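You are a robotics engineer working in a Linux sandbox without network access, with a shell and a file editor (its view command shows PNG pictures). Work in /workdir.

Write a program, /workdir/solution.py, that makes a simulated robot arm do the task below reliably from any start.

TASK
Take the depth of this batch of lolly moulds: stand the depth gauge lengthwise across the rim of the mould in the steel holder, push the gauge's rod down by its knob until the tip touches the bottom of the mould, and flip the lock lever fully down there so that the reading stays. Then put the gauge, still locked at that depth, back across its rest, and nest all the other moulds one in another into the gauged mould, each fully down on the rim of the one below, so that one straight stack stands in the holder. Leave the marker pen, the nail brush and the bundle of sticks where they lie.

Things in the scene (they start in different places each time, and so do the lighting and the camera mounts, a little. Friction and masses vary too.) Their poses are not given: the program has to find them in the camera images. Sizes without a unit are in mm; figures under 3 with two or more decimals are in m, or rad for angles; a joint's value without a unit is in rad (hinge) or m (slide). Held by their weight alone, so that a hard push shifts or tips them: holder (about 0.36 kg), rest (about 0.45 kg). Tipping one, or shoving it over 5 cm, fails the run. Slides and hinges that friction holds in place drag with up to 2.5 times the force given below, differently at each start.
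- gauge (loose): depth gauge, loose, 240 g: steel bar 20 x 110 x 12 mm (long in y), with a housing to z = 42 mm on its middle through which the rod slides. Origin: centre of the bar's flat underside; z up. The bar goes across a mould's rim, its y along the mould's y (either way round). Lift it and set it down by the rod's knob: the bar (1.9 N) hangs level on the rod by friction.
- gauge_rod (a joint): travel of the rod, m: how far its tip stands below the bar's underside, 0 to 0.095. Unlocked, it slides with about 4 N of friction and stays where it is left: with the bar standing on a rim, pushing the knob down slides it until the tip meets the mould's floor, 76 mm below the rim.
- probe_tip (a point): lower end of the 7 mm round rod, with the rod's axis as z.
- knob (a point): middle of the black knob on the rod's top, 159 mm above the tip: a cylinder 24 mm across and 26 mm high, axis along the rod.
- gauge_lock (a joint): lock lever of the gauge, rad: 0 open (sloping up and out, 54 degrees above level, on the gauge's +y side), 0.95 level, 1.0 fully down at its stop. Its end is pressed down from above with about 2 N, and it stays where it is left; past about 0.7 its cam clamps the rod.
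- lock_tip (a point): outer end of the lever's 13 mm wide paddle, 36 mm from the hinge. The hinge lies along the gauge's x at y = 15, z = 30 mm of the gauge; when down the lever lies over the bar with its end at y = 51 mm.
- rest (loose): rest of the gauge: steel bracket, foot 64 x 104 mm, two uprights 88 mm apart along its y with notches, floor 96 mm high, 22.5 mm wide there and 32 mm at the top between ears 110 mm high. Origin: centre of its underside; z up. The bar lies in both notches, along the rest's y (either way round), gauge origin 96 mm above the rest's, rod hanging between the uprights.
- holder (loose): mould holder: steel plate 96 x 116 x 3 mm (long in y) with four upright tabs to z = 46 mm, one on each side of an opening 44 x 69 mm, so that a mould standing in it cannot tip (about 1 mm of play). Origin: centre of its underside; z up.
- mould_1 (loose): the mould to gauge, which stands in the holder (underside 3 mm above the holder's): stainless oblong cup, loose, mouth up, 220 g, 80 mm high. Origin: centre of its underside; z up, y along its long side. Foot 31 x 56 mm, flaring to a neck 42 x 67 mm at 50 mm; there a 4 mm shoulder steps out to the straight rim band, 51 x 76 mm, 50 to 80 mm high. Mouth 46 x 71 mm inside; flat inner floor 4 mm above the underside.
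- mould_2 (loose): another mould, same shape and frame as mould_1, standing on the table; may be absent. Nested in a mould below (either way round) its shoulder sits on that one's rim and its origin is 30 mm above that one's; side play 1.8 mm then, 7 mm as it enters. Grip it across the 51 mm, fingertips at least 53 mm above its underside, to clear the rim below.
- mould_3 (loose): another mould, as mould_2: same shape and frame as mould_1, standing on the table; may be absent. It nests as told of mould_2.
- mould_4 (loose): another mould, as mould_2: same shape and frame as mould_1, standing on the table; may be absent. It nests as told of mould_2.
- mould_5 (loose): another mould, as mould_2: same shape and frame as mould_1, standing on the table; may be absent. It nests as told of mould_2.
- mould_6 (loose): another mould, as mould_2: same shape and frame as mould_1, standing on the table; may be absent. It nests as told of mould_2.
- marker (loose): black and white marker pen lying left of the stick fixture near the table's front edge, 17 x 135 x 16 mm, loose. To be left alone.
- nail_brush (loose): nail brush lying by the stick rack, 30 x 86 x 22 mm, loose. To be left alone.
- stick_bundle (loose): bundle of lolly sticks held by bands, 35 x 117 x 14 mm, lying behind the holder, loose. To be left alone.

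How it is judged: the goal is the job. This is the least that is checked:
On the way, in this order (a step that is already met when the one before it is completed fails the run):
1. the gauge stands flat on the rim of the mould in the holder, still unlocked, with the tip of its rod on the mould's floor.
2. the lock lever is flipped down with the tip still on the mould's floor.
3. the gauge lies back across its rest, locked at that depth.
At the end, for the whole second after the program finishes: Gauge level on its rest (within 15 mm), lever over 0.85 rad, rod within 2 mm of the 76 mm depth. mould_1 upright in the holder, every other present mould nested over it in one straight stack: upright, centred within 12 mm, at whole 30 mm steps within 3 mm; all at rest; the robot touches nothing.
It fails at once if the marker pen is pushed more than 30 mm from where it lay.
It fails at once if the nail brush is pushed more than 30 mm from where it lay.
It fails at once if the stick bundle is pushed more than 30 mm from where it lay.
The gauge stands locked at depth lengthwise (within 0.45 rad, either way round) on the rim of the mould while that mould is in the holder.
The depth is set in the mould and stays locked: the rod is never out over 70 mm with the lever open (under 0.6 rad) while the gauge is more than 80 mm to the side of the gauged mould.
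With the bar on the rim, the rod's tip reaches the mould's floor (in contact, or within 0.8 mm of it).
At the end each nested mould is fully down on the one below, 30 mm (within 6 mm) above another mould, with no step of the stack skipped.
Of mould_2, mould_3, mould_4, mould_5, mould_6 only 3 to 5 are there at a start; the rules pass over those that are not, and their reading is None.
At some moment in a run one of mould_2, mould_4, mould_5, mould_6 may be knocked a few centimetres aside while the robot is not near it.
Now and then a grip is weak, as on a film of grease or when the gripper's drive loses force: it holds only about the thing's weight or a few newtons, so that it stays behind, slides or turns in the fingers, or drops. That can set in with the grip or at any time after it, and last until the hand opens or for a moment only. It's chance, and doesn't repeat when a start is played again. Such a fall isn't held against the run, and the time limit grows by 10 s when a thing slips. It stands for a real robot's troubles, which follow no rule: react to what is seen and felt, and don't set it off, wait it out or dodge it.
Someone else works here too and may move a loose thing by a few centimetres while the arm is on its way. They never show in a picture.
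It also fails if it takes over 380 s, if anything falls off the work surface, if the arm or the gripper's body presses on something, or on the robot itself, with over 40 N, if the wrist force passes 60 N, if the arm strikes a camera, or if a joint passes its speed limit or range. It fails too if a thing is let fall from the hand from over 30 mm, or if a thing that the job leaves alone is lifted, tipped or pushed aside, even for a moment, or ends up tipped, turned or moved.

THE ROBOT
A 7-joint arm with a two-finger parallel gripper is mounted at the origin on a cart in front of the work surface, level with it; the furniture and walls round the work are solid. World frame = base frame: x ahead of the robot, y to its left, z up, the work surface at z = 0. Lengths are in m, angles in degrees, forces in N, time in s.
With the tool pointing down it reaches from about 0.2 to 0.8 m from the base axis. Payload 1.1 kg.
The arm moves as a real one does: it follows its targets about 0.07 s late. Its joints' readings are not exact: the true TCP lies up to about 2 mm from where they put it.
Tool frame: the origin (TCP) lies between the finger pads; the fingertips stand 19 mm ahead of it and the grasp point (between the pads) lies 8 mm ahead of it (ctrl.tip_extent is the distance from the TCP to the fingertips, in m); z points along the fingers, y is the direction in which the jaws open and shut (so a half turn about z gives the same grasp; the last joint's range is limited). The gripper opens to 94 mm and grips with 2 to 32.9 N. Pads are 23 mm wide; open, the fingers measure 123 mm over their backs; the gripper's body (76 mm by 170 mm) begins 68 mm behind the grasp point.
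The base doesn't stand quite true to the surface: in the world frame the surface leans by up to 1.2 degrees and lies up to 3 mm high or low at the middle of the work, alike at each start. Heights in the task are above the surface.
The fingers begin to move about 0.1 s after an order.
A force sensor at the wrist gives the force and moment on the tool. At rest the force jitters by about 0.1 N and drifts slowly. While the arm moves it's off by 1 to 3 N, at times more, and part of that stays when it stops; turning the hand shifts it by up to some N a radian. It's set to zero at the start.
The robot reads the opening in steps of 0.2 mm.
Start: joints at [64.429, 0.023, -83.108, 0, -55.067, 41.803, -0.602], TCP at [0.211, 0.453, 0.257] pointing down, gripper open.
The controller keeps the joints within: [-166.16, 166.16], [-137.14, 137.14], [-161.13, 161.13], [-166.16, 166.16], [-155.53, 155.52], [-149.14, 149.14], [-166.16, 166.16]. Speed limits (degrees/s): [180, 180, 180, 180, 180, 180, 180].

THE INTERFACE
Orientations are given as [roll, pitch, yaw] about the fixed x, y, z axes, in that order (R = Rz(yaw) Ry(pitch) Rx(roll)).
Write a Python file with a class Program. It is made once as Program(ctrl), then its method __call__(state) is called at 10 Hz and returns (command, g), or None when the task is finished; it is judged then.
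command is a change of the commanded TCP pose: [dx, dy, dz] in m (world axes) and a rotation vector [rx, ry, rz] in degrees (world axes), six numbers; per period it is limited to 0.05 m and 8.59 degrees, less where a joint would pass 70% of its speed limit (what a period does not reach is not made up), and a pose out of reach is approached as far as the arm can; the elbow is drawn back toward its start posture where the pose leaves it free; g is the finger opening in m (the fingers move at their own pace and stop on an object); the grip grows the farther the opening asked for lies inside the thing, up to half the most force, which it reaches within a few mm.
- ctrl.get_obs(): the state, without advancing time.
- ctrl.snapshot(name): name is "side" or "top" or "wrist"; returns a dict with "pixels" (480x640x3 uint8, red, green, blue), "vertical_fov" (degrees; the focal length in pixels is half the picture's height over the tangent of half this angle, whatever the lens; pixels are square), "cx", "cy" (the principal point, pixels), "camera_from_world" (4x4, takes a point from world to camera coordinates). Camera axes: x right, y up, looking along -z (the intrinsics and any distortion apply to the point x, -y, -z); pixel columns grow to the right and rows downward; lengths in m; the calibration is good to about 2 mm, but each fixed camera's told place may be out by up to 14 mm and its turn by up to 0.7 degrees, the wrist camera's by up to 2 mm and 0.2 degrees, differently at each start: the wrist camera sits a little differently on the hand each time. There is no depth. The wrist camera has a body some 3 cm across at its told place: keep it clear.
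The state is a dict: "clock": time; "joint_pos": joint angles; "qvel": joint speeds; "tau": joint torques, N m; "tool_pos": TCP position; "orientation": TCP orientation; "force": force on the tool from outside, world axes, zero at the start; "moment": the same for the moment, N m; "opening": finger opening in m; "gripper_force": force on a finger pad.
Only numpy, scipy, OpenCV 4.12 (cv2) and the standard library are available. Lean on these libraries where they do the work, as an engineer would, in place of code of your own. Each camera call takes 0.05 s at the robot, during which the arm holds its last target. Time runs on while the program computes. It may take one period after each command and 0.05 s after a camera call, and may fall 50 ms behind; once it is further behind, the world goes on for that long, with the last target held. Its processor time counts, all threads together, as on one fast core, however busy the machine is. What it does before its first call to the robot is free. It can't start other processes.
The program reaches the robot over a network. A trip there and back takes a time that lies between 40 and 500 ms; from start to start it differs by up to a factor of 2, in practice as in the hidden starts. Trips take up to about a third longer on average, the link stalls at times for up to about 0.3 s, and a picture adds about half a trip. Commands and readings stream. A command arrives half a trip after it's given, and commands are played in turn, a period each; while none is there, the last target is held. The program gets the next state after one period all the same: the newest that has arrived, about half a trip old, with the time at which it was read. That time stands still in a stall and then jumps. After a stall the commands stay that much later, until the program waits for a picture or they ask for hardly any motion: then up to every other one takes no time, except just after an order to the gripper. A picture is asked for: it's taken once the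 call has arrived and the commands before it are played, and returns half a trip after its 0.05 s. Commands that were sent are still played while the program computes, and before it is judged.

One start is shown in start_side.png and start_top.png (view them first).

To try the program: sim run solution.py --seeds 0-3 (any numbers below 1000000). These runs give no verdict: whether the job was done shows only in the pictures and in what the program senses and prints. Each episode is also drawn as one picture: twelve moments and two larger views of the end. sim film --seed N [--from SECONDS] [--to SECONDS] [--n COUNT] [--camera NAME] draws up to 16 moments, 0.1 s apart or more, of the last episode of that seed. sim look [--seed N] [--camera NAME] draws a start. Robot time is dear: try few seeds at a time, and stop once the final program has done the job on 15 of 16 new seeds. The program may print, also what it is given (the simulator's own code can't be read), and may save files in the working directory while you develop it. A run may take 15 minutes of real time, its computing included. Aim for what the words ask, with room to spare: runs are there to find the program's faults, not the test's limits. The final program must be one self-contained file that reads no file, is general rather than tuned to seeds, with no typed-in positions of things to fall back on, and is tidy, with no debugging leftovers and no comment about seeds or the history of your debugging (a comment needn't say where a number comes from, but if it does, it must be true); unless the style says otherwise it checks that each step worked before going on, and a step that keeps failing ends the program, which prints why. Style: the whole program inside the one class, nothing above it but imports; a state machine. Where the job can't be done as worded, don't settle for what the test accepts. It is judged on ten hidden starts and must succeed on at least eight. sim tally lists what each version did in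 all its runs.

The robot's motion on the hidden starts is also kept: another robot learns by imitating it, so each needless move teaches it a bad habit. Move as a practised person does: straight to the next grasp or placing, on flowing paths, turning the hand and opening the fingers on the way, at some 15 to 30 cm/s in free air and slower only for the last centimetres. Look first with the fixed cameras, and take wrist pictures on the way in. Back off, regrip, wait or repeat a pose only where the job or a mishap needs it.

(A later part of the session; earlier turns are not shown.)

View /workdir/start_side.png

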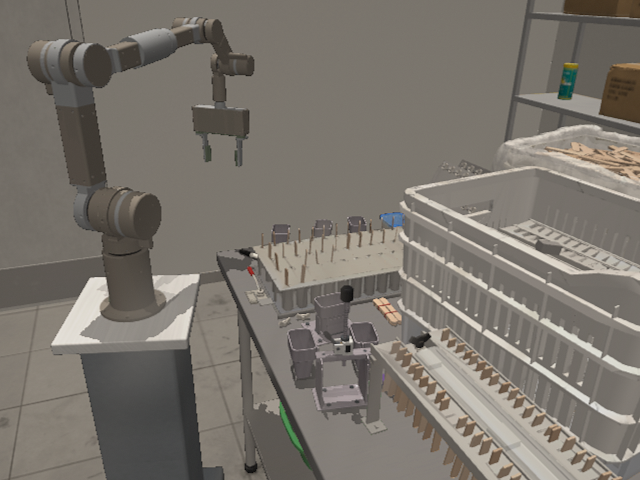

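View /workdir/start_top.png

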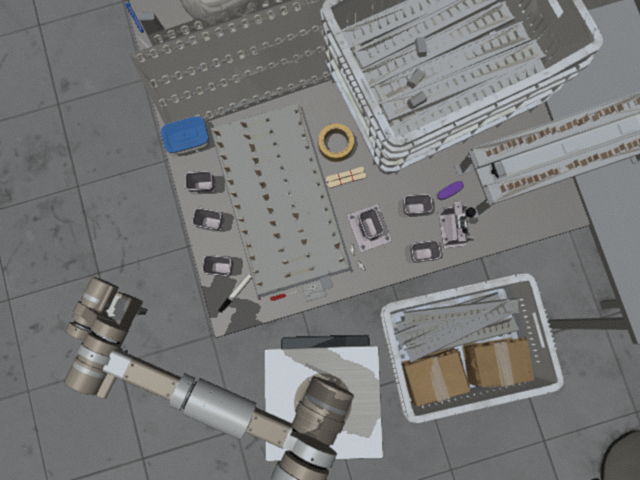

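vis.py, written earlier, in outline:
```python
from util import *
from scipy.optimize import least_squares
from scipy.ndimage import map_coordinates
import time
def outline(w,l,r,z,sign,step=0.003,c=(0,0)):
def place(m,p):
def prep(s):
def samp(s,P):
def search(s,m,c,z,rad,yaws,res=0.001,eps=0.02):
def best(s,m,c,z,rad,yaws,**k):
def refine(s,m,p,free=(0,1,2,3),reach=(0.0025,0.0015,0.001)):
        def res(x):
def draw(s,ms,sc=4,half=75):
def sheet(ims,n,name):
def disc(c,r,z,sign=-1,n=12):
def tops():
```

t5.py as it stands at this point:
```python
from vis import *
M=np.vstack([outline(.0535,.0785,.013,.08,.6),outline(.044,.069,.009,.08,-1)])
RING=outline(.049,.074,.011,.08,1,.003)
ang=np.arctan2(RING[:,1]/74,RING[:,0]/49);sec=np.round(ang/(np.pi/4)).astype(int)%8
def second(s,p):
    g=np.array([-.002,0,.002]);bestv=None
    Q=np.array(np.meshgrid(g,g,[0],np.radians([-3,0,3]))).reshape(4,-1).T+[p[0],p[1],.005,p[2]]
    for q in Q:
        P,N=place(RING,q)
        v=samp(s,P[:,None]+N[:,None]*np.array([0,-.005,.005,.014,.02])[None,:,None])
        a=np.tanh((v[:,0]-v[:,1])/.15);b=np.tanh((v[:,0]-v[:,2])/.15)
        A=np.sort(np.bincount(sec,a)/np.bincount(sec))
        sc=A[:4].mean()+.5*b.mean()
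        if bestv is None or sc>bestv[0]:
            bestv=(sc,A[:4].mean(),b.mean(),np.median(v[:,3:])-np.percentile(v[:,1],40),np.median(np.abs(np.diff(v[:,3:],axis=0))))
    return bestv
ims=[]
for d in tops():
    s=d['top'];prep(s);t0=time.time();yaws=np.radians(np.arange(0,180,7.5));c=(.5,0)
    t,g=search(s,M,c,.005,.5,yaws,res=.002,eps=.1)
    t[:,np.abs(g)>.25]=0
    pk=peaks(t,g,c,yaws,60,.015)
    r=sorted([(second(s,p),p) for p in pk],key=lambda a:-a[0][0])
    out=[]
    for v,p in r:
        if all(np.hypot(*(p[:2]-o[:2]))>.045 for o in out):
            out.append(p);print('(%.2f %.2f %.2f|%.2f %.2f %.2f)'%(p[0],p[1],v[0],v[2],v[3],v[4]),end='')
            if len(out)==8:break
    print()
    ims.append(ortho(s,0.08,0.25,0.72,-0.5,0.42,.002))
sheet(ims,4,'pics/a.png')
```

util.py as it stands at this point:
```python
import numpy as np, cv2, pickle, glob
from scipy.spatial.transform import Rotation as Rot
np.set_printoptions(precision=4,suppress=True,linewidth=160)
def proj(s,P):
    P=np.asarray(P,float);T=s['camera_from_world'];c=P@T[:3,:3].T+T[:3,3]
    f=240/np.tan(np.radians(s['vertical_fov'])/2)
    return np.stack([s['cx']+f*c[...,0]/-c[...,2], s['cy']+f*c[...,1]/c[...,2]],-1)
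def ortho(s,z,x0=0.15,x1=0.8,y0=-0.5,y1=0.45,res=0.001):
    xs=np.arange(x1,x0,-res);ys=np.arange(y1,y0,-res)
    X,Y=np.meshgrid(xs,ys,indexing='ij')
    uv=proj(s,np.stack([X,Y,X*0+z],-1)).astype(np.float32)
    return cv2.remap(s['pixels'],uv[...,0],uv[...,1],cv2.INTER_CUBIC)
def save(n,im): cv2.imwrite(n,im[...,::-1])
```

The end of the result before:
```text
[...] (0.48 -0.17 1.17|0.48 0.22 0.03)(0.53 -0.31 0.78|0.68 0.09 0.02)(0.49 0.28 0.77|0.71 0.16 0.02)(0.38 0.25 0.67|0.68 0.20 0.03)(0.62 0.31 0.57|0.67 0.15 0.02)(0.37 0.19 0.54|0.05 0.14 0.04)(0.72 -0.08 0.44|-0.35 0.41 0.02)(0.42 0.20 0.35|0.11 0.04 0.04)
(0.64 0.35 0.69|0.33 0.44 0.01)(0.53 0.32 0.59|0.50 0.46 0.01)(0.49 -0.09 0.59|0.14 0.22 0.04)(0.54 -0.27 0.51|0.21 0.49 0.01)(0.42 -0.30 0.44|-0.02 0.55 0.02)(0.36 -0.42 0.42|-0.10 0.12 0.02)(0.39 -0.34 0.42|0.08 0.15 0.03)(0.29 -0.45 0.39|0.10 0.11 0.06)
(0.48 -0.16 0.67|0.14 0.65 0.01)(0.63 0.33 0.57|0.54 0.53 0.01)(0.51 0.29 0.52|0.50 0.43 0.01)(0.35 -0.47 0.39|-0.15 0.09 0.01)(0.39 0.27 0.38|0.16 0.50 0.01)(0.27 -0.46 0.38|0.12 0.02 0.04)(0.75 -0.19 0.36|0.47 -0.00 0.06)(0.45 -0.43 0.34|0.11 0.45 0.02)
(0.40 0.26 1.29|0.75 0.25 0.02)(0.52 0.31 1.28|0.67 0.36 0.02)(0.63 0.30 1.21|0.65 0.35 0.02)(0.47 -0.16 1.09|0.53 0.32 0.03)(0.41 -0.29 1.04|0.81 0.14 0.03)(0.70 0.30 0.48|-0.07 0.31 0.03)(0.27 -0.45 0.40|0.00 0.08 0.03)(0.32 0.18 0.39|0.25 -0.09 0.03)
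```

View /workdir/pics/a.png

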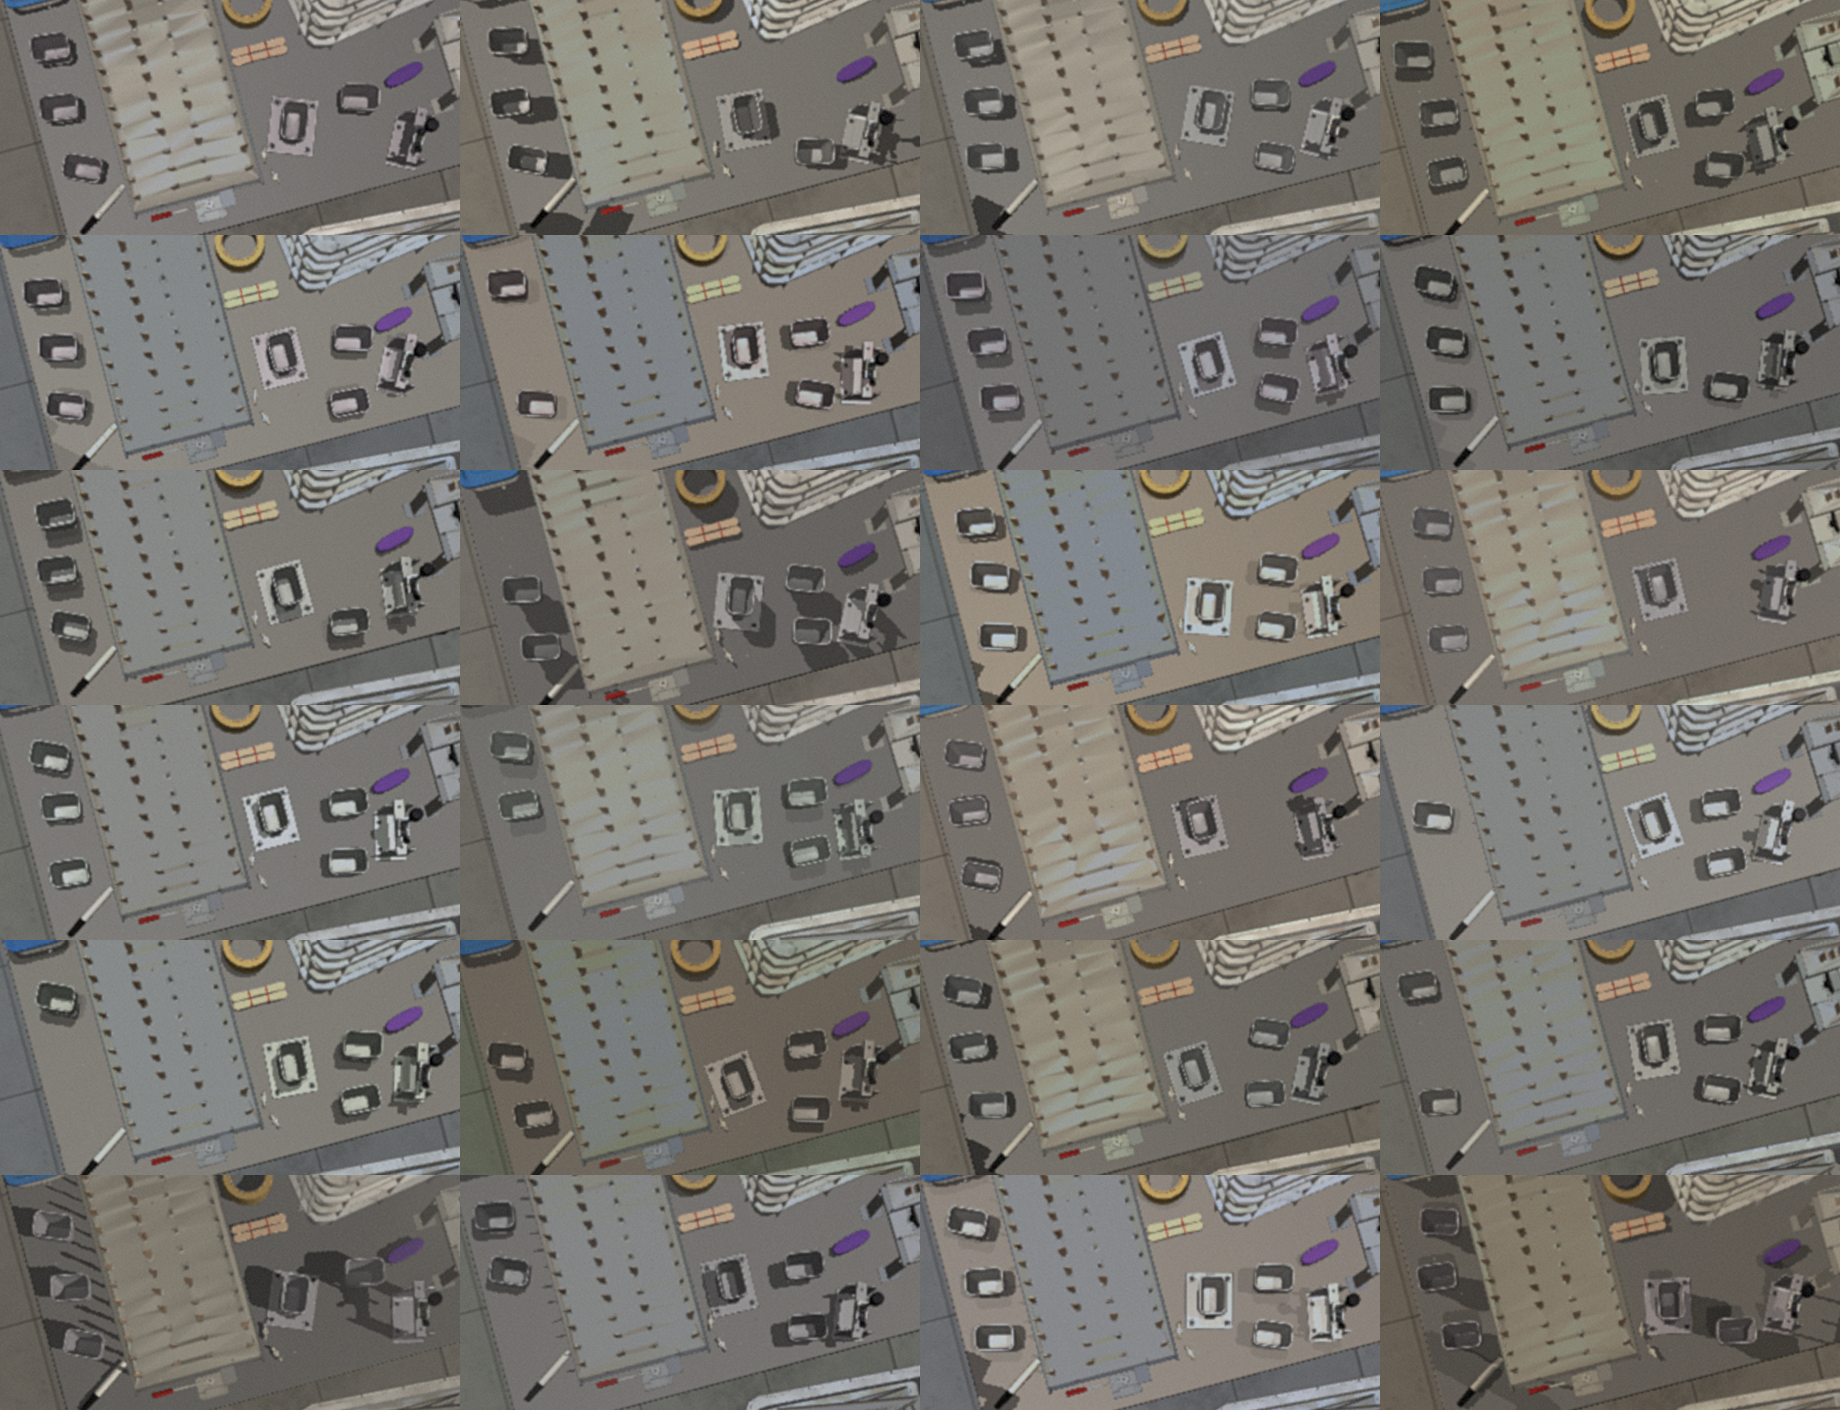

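```bash
cd /workdir; cat > lab.py <<'E'
import numpy as np
SL=dict(a=(.62,.325),b=(.51,.305),c=(.39,.28),d=(.525,-.28),e=(.41,-.285))
LAB='abcd abce abcde abcde abcde acde abcde abce abce bcde abcde abc abcde abde abc bde ade bcde abcde acde abcd abde abcde abce'.split()
def label(i,p):
    for k in LAB[i]:
        if np.hypot(p[0]-SL[k][0],p[1]-SL[k][1])<.05: return k
E
cat > t5.py <<'E'
from vis import *
from lab import *
M=np.vstack([outline(.0535,.0785,.013,.08,.7),outline(.044,.069,.009,.08,-1),outline(.027,.052,.006,.004,.7)])
H=np.vstack([outline(.096,.116,0,.003,1,.004)]+[disc((a*.037,b*.046),.0045,.003,-2,8) for a in(1,-1) for b in(1,-1)])
RING=outline(.049,.074,.011,.08,1,.003)
def second(s,p):
    g=np.array([-.002,0,.002]);cam=np.linalg.inv(s['camera_from_world'])[:3,3]
    Q=np.array(np.meshgrid(g,g,[0],np.radians([-3,0,3]))).reshape(4,-1).T+[p[0],p[1],.005,p[2]]
    bestv=None
    for q in Q:
        P,N=place(RING,q)
        far=N[:,:2]@(q[:2]-cam[:2])>0
        v=samp(s,P[:,None]+N[:,None]*np.array([0,-.005,.005,.016,.022,-.009])[None,:,None])
        a=np.tanh((v[:,0]-v[:,1])/.15);b=np.tanh((v[:,0]-v[:,2])/.15)
        f=[a[far].mean(),b.mean(),a[~far].mean(),np.median(v[:,3:5])-np.median(v[far][:,[1,5]]),np.std(v[far][:,[1,5]]),np.percentile(np.abs(np.diff(v[:,3:5],axis=0)),50),np.minimum(a,b).mean()]
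        sc=f[0]+f[1]
        if bestv is None or sc>bestv[0]: bestv=(sc,f)
    return bestv[1]
rows=[]
for i,d in enumerate(tops()):
    s=d['top'];prep(s);t0=time.time();yaws=np.radians(np.arange(0,180,7.5));c=(.5,0)
    t,g=search(s,H,c,.005,.5,yaws,res=.002,eps=.05);t[:,np.abs(g)>.25]=0
    hp=peaks(t,g,c,yaws,2,.05)
    t,g=search(s,M,c,.005,.5,yaws,res=.002,eps=.06)
    t[:,np.abs(g)>.25]=0
    pk=peaks(t,g,c,yaws,40,.02)
    pk=[p for p in pk if np.hypot(*(p[:2]-hp[0,:2]))>.07]
    seen={};neg=[]
    for p in pk:
        l=label(i,p)
        if l and l in seen: continue
        if l: seen[l]=p[3].round(2)
        else: neg.append(p)
        rows.append([i,*p,*second(s,p),bool(l)])
    print(i,'H',hp[0].round(2),hp[1,3].round(2),[float(seen.get(k,-1)) for k in LAB[i]],neg[0].round(2))
np.save('data/rows.npy',np.array(rows))
E
python3 t5.py; python3 -c "
from util import *
from scipy.optimize import minimize
r=np.load('data/rows.npy');X=r[:,4:-1];y=r[:,-1]*2-1
print(X[y>0].min(0),X[y>0].mean(0),X[y>0].max(0),X[y<0].mean(0),sep='\n')
Z=(X-X.mean(0))/X.std(0)
o=minimize(lambda w:np.logaddexp(0,-y*(Z@w[1:]+w[0])).sum()+.1*w[1:]@w[1:],np.zeros(X.shape[1]+1));w=o.x
print(w[1:]/X.std(0));s=Z@w[1:]+w[0]
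print(np.c_[r[:,:4],s][y>0][np.argsort(s[y>0])[:6]]);print(np.c_[r[:,:4],s][y<0][np.argsort(-s[y<0])[:10]])
"
```

```text
0 H [ 0.48 -0.17  1.44  0.83] 0.44 [0.42, 0.45, 0.42, 0.47] [ 0.28 -0.47  0.13  0.38]
1 H [ 0.49 -0.15  1.7   0.64] 0.41 [0.51, 0.57, 0.47, 0.5] [ 0.73 -0.35  0.39  0.4 ]
2 H [ 0.5  -0.16  1.44  0.73] 0.38 [0.48, 0.52, 0.43, 0.46, 0.46] [ 0.48 -0.42  1.31  0.34]
3 H [ 0.48 -0.13  1.83  0.8 ] 0.4 [0.49, 0.53, 0.5, 0.52, 0.48] [ 0.74 -0.17  1.96  0.37]
4 H [ 0.49 -0.14  1.83  0.79] 0.4 [0.48, 0.51, 0.58, 0.49, 0.59] [ 0.27 -0.48  0.13  0.37]
5 H [ 0.5  -0.15  1.7   0.79] 0.39 [0.48, 0.33, 0.5, 0.51] [ 0.71 -0.35  0.39  0.38]
6 H [ 0.47 -0.16  1.83  0.81] 0.39 [0.53, 0.51, 0.45, 0.51, 0.5] [ 0.75 -0.43  0.39  0.39]
7 H [ 0.47 -0.15  1.7   0.65] 0.38 [0.51, 0.49, 0.45, 0.46] [ 0.29 -0.49  0.13  0.37]
8 H [ 0.49 -0.15  1.83  0.79] 0.4 [0.5, 0.54, 0.49, 0.45] [ 0.73 -0.35  0.39  0.45]
9 H [ 0.47 -0.14  1.44  0.84] 0.43 [0.65, 0.56, 0.7, 0.65] [ 0.7  -0.35  0.39  0.42]
10 H [ 0.46 -0.16  1.44  0.71] 0.38 [0.44, 0.54, 0.42, 0.51, 0.49] [ 0.7  -0.34  0.39  0.39]
11 H [ 0.5  -0.14  1.83  0.73] 0.41 [0.45, 0.47, 0.37] [ 0.67 -0.49  0.26  0.36]
12 H [ 0.51 -0.13  1.83  0.88] 0.4 [0.54, 0.54, 0.5, 0.54, 0.54] [ 0.74 -0.41  0.39  0.37]
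13 H [ 0.51 -0.14  1.7   0.7 ] 0.39 [0.53, 0.57, 0.54, 0.58] [ 0.47 -0.36  1.7   0.38]
14 H [ 0.49 -0.14  1.83  0.72] 0.42 [0.41, 0.5, 0.51] [ 0.72 -0.33  0.39  0.41]
15 H [ 0.49 -0.13  1.96  0.69] 0.38 [0.5, 0.52, 0.43] [ 0.71 -0.34  0.39  0.44]
16 H [ 0.48 -0.17  1.7   0.72] 0.39 [0.56, 0.52, 0.49] [ 0.75 -0.46  0.39  0.41]
17 H [ 0.44 -0.13  1.96  0.81] 0.38 [0.48, 0.43, 0.54, 0.46] [ 0.46 -0.37  1.44  0.4 ]
18 H [ 0.47 -0.13  1.83  0.73] 0.41 [0.5, 0.52, 0.45, 0.49, 0.42] [ 0.72 -0.34  0.39  0.43]
19 H [ 0.52 -0.13  1.7   0.78] 0.4 [0.41, 0.43, 0.54, 0.49] [ 0.73 -0.33  0.39  0.41]
20 H [ 0.48 -0.17  1.44  0.86] 0.41 [0.52, 0.54, 0.53, 0.52] [ 0.74 -0.21  1.96  0.32]
21 H [ 0.51 -0.12  1.83  0.7 ] 0.46 [0.4, 0.48, 0.46, 0.47] [ 0.29 -0.48  0.13  0.36]
22 H [ 0.48 -0.16  1.57  0.88] 0.39 [0.54, 0.56, 0.45, 0.49, 0.44] [ 0.28 -0.5   0.13  0.37]
23 H [ 0.47 -0.16  1.57  0.63] 0.43 [0.58, 0.66, 0.6, 0.51] [ 0.27 -0.28  0.13  0.34]
[ 0.3311  0.3772 -0.0023 -0.2056 -0.1622  0.0342  0.0076 -0.3383]
[0.5004 0.9621 0.5069 0.214  0.4886 0.1168 0.0131 0.1311]
[0.7015 0.9998 0.9421 0.9851 0.7921 0.24   0.0337 0.8042]
[ 0.3034  0.3539  0.2999  0.197   0.0443  0.196   0.036  -0.0024]
[  36.0796    7.3497    8.1793    6.8721    8.3781  -10.6334 -167.1882   -6.1961]
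[[ 5.      0.386   0.27    0.1309  0.5209]
 [20.      0.62    0.312   3.0107  1.3468]
 [11.      0.386   0.286   0.1309  1.3862]
 [20.      0.382   0.25    3.0107  1.8211]
 [20.      0.494   0.278   0.      3.273 ]
 [ 2.      0.538  -0.28    3.0107  3.6728]]
[[17.      0.46   -0.366   1.4399 -1.3842]
 [ 6.      0.47   -0.384   1.8326 -2.1525]
 [15.      0.744  -0.41    0.3927 -2.7765]
 [ 8.      0.718  -0.322   0.3927 -2.8071]
 [15.      0.714  -0.34    0.3927 -2.8151]
 [ 8.      0.73   -0.348   0.3927 -2.8195]
 [18.      0.274   0.294   1.8326 -3.2334]
 [ 9.      0.736  -0.442   0.3927 -3.5209]
 [ 9.      0.696  -0.352   0.3927 -3.5648]
 [16.      0.748  -0.458   0.3927 -3.6204]]
```

```bash
cd /workdir; cat > t6.py <<'E'
from vis import *
def tz(p): return .005+.009*(p[0]-.5)+.0033*p[1]
bar=outline(.019,.109,0,.012,.5,.004);bar=bar[np.abs(bar[:,1])>.022]
G=np.vstack([bar,disc((0,.04),.003,.012,-1,8),disc((0,-.04),.003,.012,-1.5,8),disc((0,0),.009,.042,-1,12)])
Gt=np.vstack([G,disc((0,0),.013,.14,-2,20),outline(.064,.104,0,-.092,.4,.005)])
for i,d in enumerate(tops()):
    s=d['top'];prep(s);t0=time.time();yaws=np.radians(np.arange(0,180,10));c=(.5,0)
    t,g=search(s,Gt,c,.101,.5,yaws,res=.002,eps=.1);t[:,np.abs(g)>.25]=0
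    hp=peaks(t,g,c,yaws,2,.05)
    o=ortho(s,.24,.25,.75,-.5,.5,.002).astype('f4').max(2);L=np.log(o+8)
    k=cv2.GaussianBlur(L,(0,0),2.5)-cv2.medianBlur(o.astype('u1'),31).astype('f4').__add__(8).__array_ufunc__(np.log,'__call__',cv2.medianBlur(o.astype('u1'),31).astype('f4')+8)*0
    out=[]
    for _ in range(3):
        a,b=np.unravel_index(k.argmin(),k.shape);out.append((.75-a*.002,.5-b*.002,k.min()));cv2.circle(k,(int(b),int(a)),20,9,-1)
    print(i,hp.round(2).ravel(),np.round(out,2).ravel())
E
python3 t6.py
```

```text
0 [ 0.45 -0.41  1.4   0.52  0.58  0.31  0.17  0.32] [ 0.44 -0.4   3.67  0.25  0.22  3.7   0.58 -0.47  3.92]
1 [ 0.46 -0.39  1.4   0.59  0.49 -0.13  2.44  0.34] [ 0.28  0.23  3.38  0.45 -0.39  3.43  0.29  0.45  3.9 ]
2 [ 0.46 -0.39  1.4   0.54  0.49 -0.14  1.92  0.35] [ 0.46 -0.39  3.46  0.27  0.24  3.64  0.58 -0.45  3.95]
3 [ 0.45 -0.36  1.75  0.54  0.44 -0.13  0.52  0.32] [ 0.44 -0.36  3.42  0.25  0.24  3.58  0.56 -0.43  3.92]
4 [ 0.46 -0.38  1.4   0.43  0.35  0.28  2.79  0.34] [ 0.46 -0.38  3.61  0.25  0.23  3.63  0.56 -0.44  3.91]
5 [ 0.45 -0.39  1.57  0.5   0.49 -0.28  1.57  0.35] [ 0.44 -0.38  3.62  0.25  0.45  3.73  0.25  0.23  3.74]
6 [ 0.46 -0.4   1.75  0.44  0.59  0.28  2.97  0.32] [ 0.25  0.45  3.83  0.25  0.22  3.88  0.46 -0.4   3.93]
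7 [ 0.47 -0.38  1.4   0.42  0.49  0.24  0.    0.34] [ 0.46 -0.38  3.5   0.27  0.23  3.59  0.25  0.45  3.69]
8 [ 0.49 -0.39  1.75  0.54  0.5   0.26  0.    0.32] [ 0.48 -0.39  3.55  0.28  0.23  3.72  0.44 -0.37  3.79]
9 [ 0.43 -0.39  1.4   0.66  0.46 -0.12  2.09  0.34] [ 0.43 -0.39  3.36  0.25  0.22  3.9   0.56 -0.45  3.93]
10 [ 0.45 -0.39  1.75  0.64  0.47  0.27  1.57  0.36] [ 0.25  0.23  3.59  0.45 -0.39  3.6   0.58 -0.46  3.84]
11 [ 0.48 -0.39  1.4   0.55  0.45 -0.15  0.52  0.31] [ 0.48 -0.38  3.56  0.57 -0.44  3.98  0.25  0.24  4.04]
12 [ 0.47 -0.37  1.57  0.55  0.58  0.27  2.79  0.38] [ 0.47 -0.37  3.61  0.25  0.25  3.72  0.57 -0.44  3.86]
13 [ 0.47 -0.38  1.75  0.52  0.5  -0.12  2.27  0.31] [ 0.46 -0.37  3.95  0.28  0.24  3.99  0.27  0.47  4.13]
14 [ 0.47 -0.38  1.75  0.63  0.55 -0.5   0.35  0.29] [ 0.47 -0.37  3.57  0.25  0.24  3.69  0.58 -0.44  3.97]
15 [ 0.47 -0.38  1.4   0.52  0.48  0.26  0.    0.33] [ 0.58 -0.44  4.13  0.25  0.24  4.14  0.46 -0.38  4.16]
16 [ 0.45 -0.41  1.57  0.45  0.47 -0.36  1.4   0.36] [ 0.45 -0.41  3.6   0.25  0.21  3.63  0.25  0.44  3.87]
17 [ 0.46 -0.39  1.57  0.46  0.47  0.27  0.    0.34] [ 0.45 -0.38  3.8   0.25  0.23  3.85  0.42 -0.36  3.98]
18 [ 0.45 -0.37  1.4   0.62  0.47  0.31  1.92  0.34] [ 0.45 -0.37  3.38  0.25  0.24  3.68  0.41 -0.35  3.88]
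19 [ 0.46 -0.37  1.4   0.59  0.42 -0.33  1.05  0.35] [ 0.46 -0.36  3.48  0.59 -0.43  3.82  0.42 -0.34  3.91]
20 [ 0.45 -0.41  1.57  0.54  0.27  0.21  1.05  0.31] [ 0.25  0.22  3.51  0.45 -0.41  3.91  0.52 -0.19  4.09]
21 [ 0.44 -0.38  1.57  0.43  0.46 -0.33  0.17  0.34] [ 0.44 -0.37  3.6   0.59 -0.44  3.84  0.5  -0.41  3.99]
22 [ 0.44 -0.4   1.57  0.49  0.58  0.31  1.05  0.34] [ 0.25  0.23  3.44  0.44 -0.4   3.59  0.57 -0.46  3.92]
23 [ 0.46 -0.4   1.4   0.58  0.68 -0.12  1.92  0.29] [ 0.46 -0.39  3.34  0.27  0.22  3.48  0.25  0.45  3.84]
```

```bash
cd /workdir; python3 -c "
from vis import *
f=sorted(glob.glob('data/w_*'))[0]
P,L=pickle.load(open(f,'rb'))
for st,p in L[::1][20:75]: print(round(st['clock'],2),st['tool_pos'],p,round(st['opening'],4),st['force'].round(1))
W={p['tag']+p['cam']:p for p in P}
ims=[]
for z in (.2,.28,.34):
  ims+= [cv2.resize(ortho(W[k],z,.5,.8,-.4,0,.001)[:300,:400],None,fx=1.2,fy=1.2) for k in('starttop','startside','g_farwrist','g90wrist')]
for z in (.08,.11,.135):
  ims+= [cv2.resize(ortho(W[k],z,.35,.65,-.1,.3,.001)[:300,:400],None,fx=1.2,fy=1.2) for k in('starttop','m1wrist','m3wrist','h180wrist')]
sheet(ims,4,'pics/a.png')
"
```

View /workdir/pics/a.png

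```text
3.54 [0.4214 0.299  0.1473] [0.4933 0.3    0.15  ] 0.094 [1.3 0.8 0.3]
3.64 [0.446  0.2994 0.1473] [0.5  0.3  0.15] 0.094 [-0.4 -1.6  1.1]
3.74 [0.4711 0.2993 0.1466] [0.5  0.3  0.15] 0.094 [ 0.7 -1.  -0. ]
4.26 [0.4998 0.2992 0.148 ] [0.5067 0.3013 0.15  ] 0.094 [ 0.5 -0.2  0.2]
4.36 [0.5001 0.2993 0.1485] [0.525 0.305 0.15 ] 0.094 [ 0.2 -0.2  0.1]
4.46 [0.5003 0.2995 0.1492] [0.55 0.31 0.15] 0.094 [-0.2  0.2 -0.6]
4.56 [0.5064 0.3026 0.1543] [0.575 0.315 0.15 ] 0.0883 [-0.3  0.2 -0.1]
4.65 [0.5219 0.3069 0.1564] [0.5933 0.3187 0.15  ] 0.0741 [-0.6 -0.9  1.2]
4.75 [0.5454 0.3119 0.1562] [0.6  0.32 0.15] 0.0705 [ 1.2 -0.1  0.1]
4.86 [0.5707 0.3168 0.1553] [0.6  0.32 0.15] 0.0701 [ 1.5 -0.1 -1.1]
5.38 [0.6008 0.3213 0.1533] [0.5984 0.3172 0.1513] 0.0701 [-0.1 -0.  -0.1]
5.48 [0.6009 0.3211 0.1533] [0.5936 0.3091 0.155 ] 0.0701 [-0.2  0.2  0.1]
5.58 [0.601  0.3209 0.1533] [0.5858 0.296  0.1609] 0.0701 [-0.6  0.5  0.4]
5.67 [0.6004 0.319  0.1518] [0.5755 0.2786 0.1688] 0.0655 [ 0.4  0.  -0.5]
5.78 [0.5948 0.3106 0.1516] [0.5632 0.2577 0.1783] 0.0523 [0.3 0.5 0.1]
5.88 [0.587  0.2977 0.1579] [0.5495 0.2345 0.1889] 0.0503 [ 1.1 -1.4 -0.1]
5.97 [0.578  0.2823 0.1658] [0.535 0.21  0.2  ] 0.0501 [-0.3  1.3 -0.7]
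6.08 [0.5661 0.262  0.1756] [0.5205 0.1855 0.2111] 0.0501 [-1.5  0.5  1.3]
6.18 [0.5514 0.2371 0.1873] [0.5068 0.1623 0.2217] 0.0501 [-0.2  1.6 -0.1]
6.28 [0.5374 0.2134 0.1987] [0.4945 0.1414 0.2312] 0.0501 [-0.4 -0.7 -0.3]
6.38 [0.5252 0.1924 0.2085] [0.4842 0.124  0.2391] 0.0501 [-0.1  1.3 -0.6]
6.48 [0.51   0.1669 0.2202] [0.4764 0.1109 0.245 ] 0.0501 [0.7 1.2 0.9]
6.58 [0.4986 0.1472 0.2294] [0.4716 0.1028 0.2487] 0.0501 [ 0.9 -0.6 -1.5]
6.68 [0.4871 0.1275 0.2386] [0.47 0.1  0.25] 0.0501 [-0.3 -0.1 -1.5]
6.78 [0.479  0.1136 0.245 ] [0.47 0.1  0.25] 0.0501 [ 0.8 -0.2 -0.5]
6.88 [0.4735 0.1044 0.249 ] [0.4699 0.0964 0.2493] 0.0501 [ 0.5 -0.7  1.3]
6.97 [0.4712 0.1007 0.2506] [0.4694 0.0857 0.2471] 0.0501 [-0.4 -0.6 -0. ]
7.08 [0.4707 0.1001 0.2506] [0.4687 0.0686 0.2437] 0.0501 [-0.2  0.3  0.4]
7.18 [0.4704 0.0974 0.2494] [0.4678 0.046  0.2392] 0.0501 [0.  0.7 0.4]
7.28 [0.4699 0.0892 0.2478] [0.4668 0.0193 0.2339] 0.0501 [ 0.1 -0.5  1.5]
7.38 [0.4692 0.0719 0.2447] [ 0.4656 -0.0099  0.228 ] 0.0501 [-0.8  0.8 -0. ]
7.48 [0.4683 0.0503 0.2405] [ 0.4644 -0.0401  0.222 ] 0.0501 [ 0.5 -0.1  0. ]
7.58 [0.4673 0.0244 0.2353] [ 0.4632 -0.0693  0.2161] 0.0501 [ 1.  -0.6  1.7]
7.67 [ 0.4657 -0.002   0.23  ] [ 0.4622 -0.096   0.2108] 0.0501 [ 1.1 -0.7  0.6]
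7.78 [ 0.4628 -0.0343  0.224 ] [ 0.4613 -0.1186  0.2063] 0.0501 [-2.   0.1 -1.7]
7.88 [ 0.4616 -0.0613  0.2211] [ 0.4606 -0.1357  0.2029] 0.0501 [-0.9 -1.4  0.6]
7.97 [ 0.4609 -0.0865  0.2172] [ 0.4601 -0.1464  0.2007] 0.0501 [-0.3 -1.4  0.4]
8.08 [ 0.4589 -0.114   0.2106] [ 0.46 -0.15  0.2 ] 0.0501 [-0.4  0.   1. ]
8.18 [ 0.4567 -0.1317  0.205 ] [ 0.46 -0.15  0.2 ] 0.0501 [-0.  -1.6  0.6]
9.12 [ 0.46   -0.1502  0.2008] [ 0.4597 -0.1539  0.2033] 0.0501 [ 0.3 -0.2 -0. ]
9.22 [ 0.46   -0.1502  0.2008] [ 0.4588 -0.1652  0.2129] 0.0501 [ 0.3 -0.3 -0.3]
9.32 [ 0.4602 -0.1503  0.201 ] [ 0.4575 -0.1825  0.2275] 0.0501 [ 0.3 -0.2 -0.5]
9.43 [ 0.4614 -0.152   0.2039] [ 0.4559 -0.2037  0.2454] 0.0556 [ 0.5  1.3 -0.1]
9.53 [ 0.4614 -0.1616  0.2124] [ 0.4541 -0.2263  0.2646] 0.0679 [-0.2 -0.3 -2. ]
9.62 [ 0.4607 -0.1784  0.2268] [ 0.4525 -0.2475  0.2825] 0.0697 [-0.3 -0.6  0.1]
9.72 [ 0.4594 -0.1974  0.2429] [ 0.4512 -0.2648  0.2971] 0.0699 [ 1.5 -0.9  0.3]
9.82 [ 0.4577 -0.2219  0.2636] [ 0.4503 -0.2761  0.3067] 0.0701 [ 0.9 -1.7 -1.3]
9.92 [ 0.4561 -0.2419  0.2804] [ 0.45 -0.28  0.31] 0.0701 [-0.9 -1.4  0.5]
10.03 [ 0.454  -0.2616  0.2969] [ 0.45 -0.28  0.31] 0.0701 [-0.7  0.9  1.6]
10.55 [ 0.4505 -0.2795  0.3112] [ 0.4493 -0.2867  0.31  ] 0.0701 [ 0.1 -0.1 -0.3]
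10.65 [ 0.4507 -0.2797  0.3112] [ 0.4475 -0.305   0.31  ] 0.0701 [ 0.4 -0.1 -0.3]
10.74 [ 0.4507 -0.2798  0.3113] [ 0.445 -0.33   0.31 ] 0.0701 [ 0.9  0.6 -0.3]
10.85 [ 0.4491 -0.2853  0.3105] [ 0.4425 -0.355   0.31  ] 0.0643 [-0.3  0.5  0.1]
10.95 [ 0.4478 -0.3025  0.3108] [ 0.4407 -0.3733  0.31  ] 0.0463 [0.6 0.1 0.4]
11.05 [ 0.4456 -0.3271  0.3107] [ 0.44 -0.38  0.31] 0.0283 [-0.2  0.9  1.7]
```

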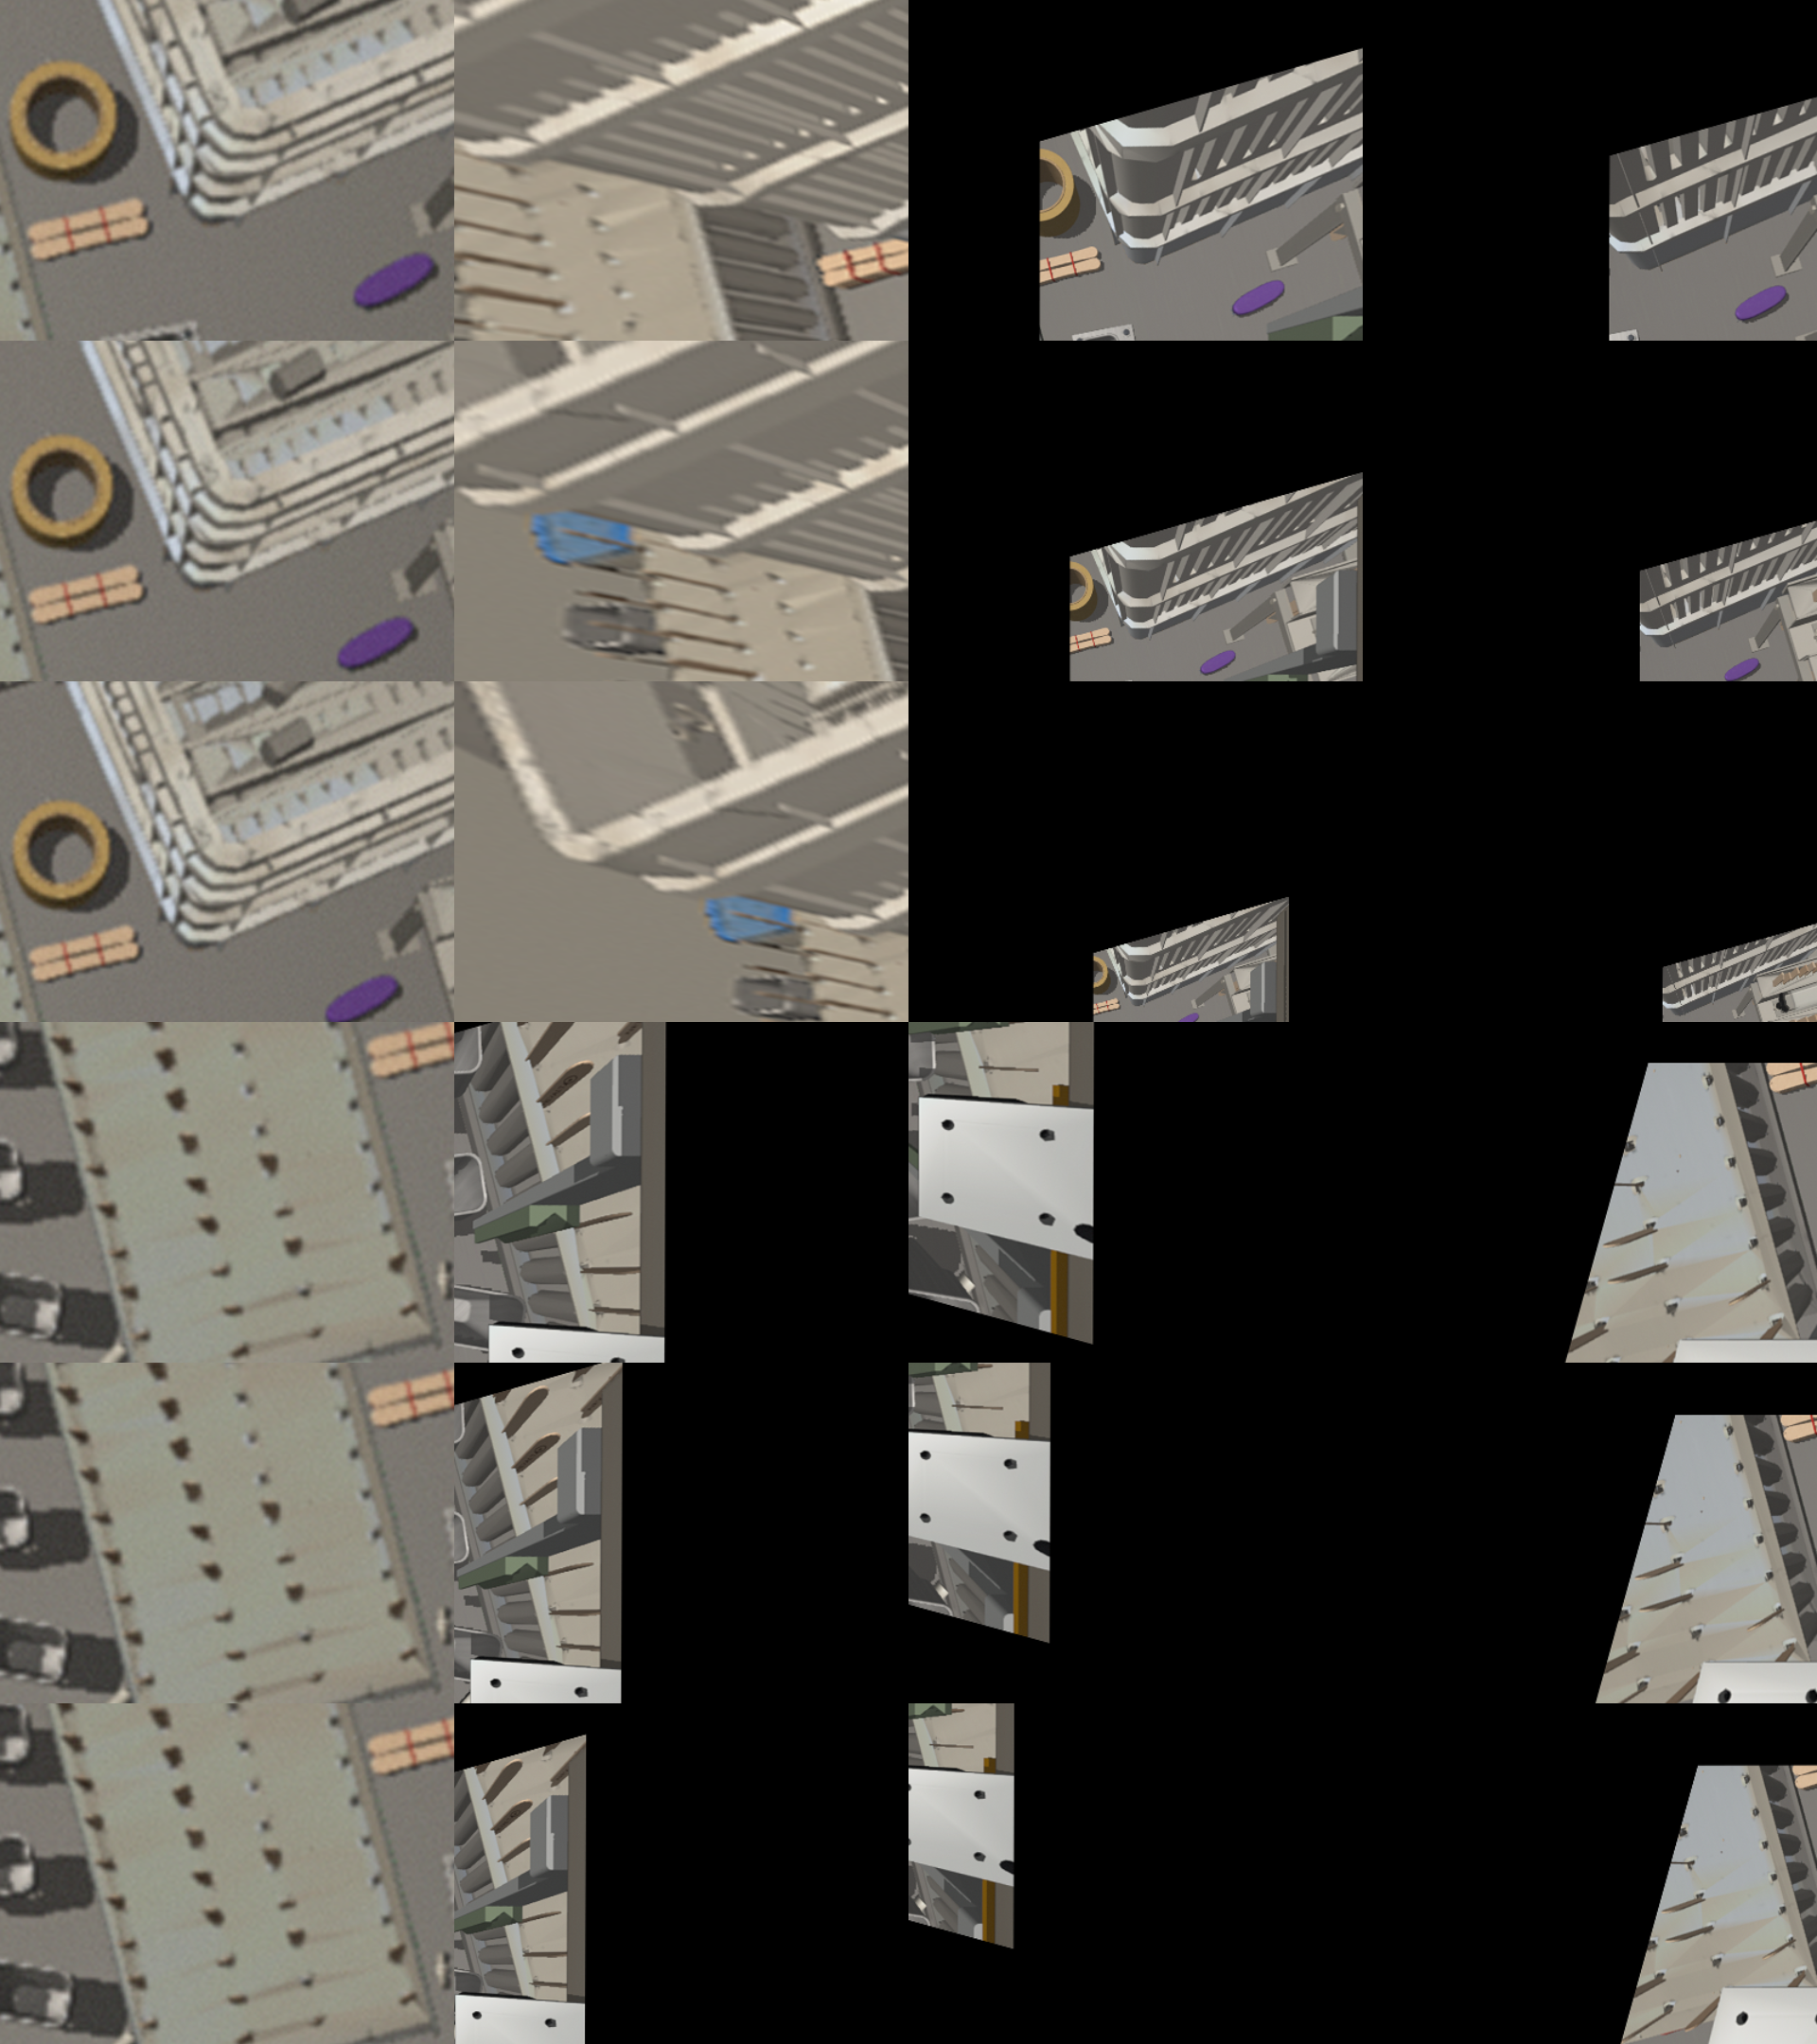

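```bash
cd /workdir; python3 -c "
from vis import *
f=sorted(glob.glob('data/w_*'))[0]
P,L=pickle.load(open(f,'rb'))
W={p['tag']+p['cam']:p for p in P}
s=W['startside'];im=cv2.resize(s['pixels'][200:340,230:420],None,fx=5,fy=5,interpolation=cv2.INTER_CUBIC)
for xy in [(.352,-.06),(.30,.155)]:
  for z in np.arange(0,.161,.02):
    u=(proj(s,[*xy,z])-[230,200])*5;cv2.circle(im,(int(u[0]),int(u[1])),3,(255,0,0),-1)
a=cv2.resize(W['h180wrist']['pixels'][280:420,200:390],None,fx=5,fy=5,interpolation=cv2.INTER_CUBIC)
b=cv2.resize(W['m2wrist']['pixels'][280:420,330:520],None,fx=5,fy=5,interpolation=cv2.INTER_CUBIC)
c=cv2.resize(W['g90side']['pixels'][150:290,260:450],None,fx=5,fy=5,interpolation=cv2.INTER_CUBIC)
for img,k,o in((a,'h180wrist',[200,280]),(b,'m2wrist',[330,280])):
  s=W[k];st=s['st'];R=Rot.from_euler('xyz',st['orientation'],degrees=True).as_matrix()
  for z in (.019,0):
   for y in (0,.005,.01,.0145):
    u=(proj(s,st['tool_pos']+R@[-.0115,-st['opening']/2-y,z])-o)*5;cv2.circle(img,(int(u[0]),int(u[1])),3,(255,0,0),-1)
sheet([im,c,a,b],2,'pics/a.png')
"
```

View /workdir/pics/a.png

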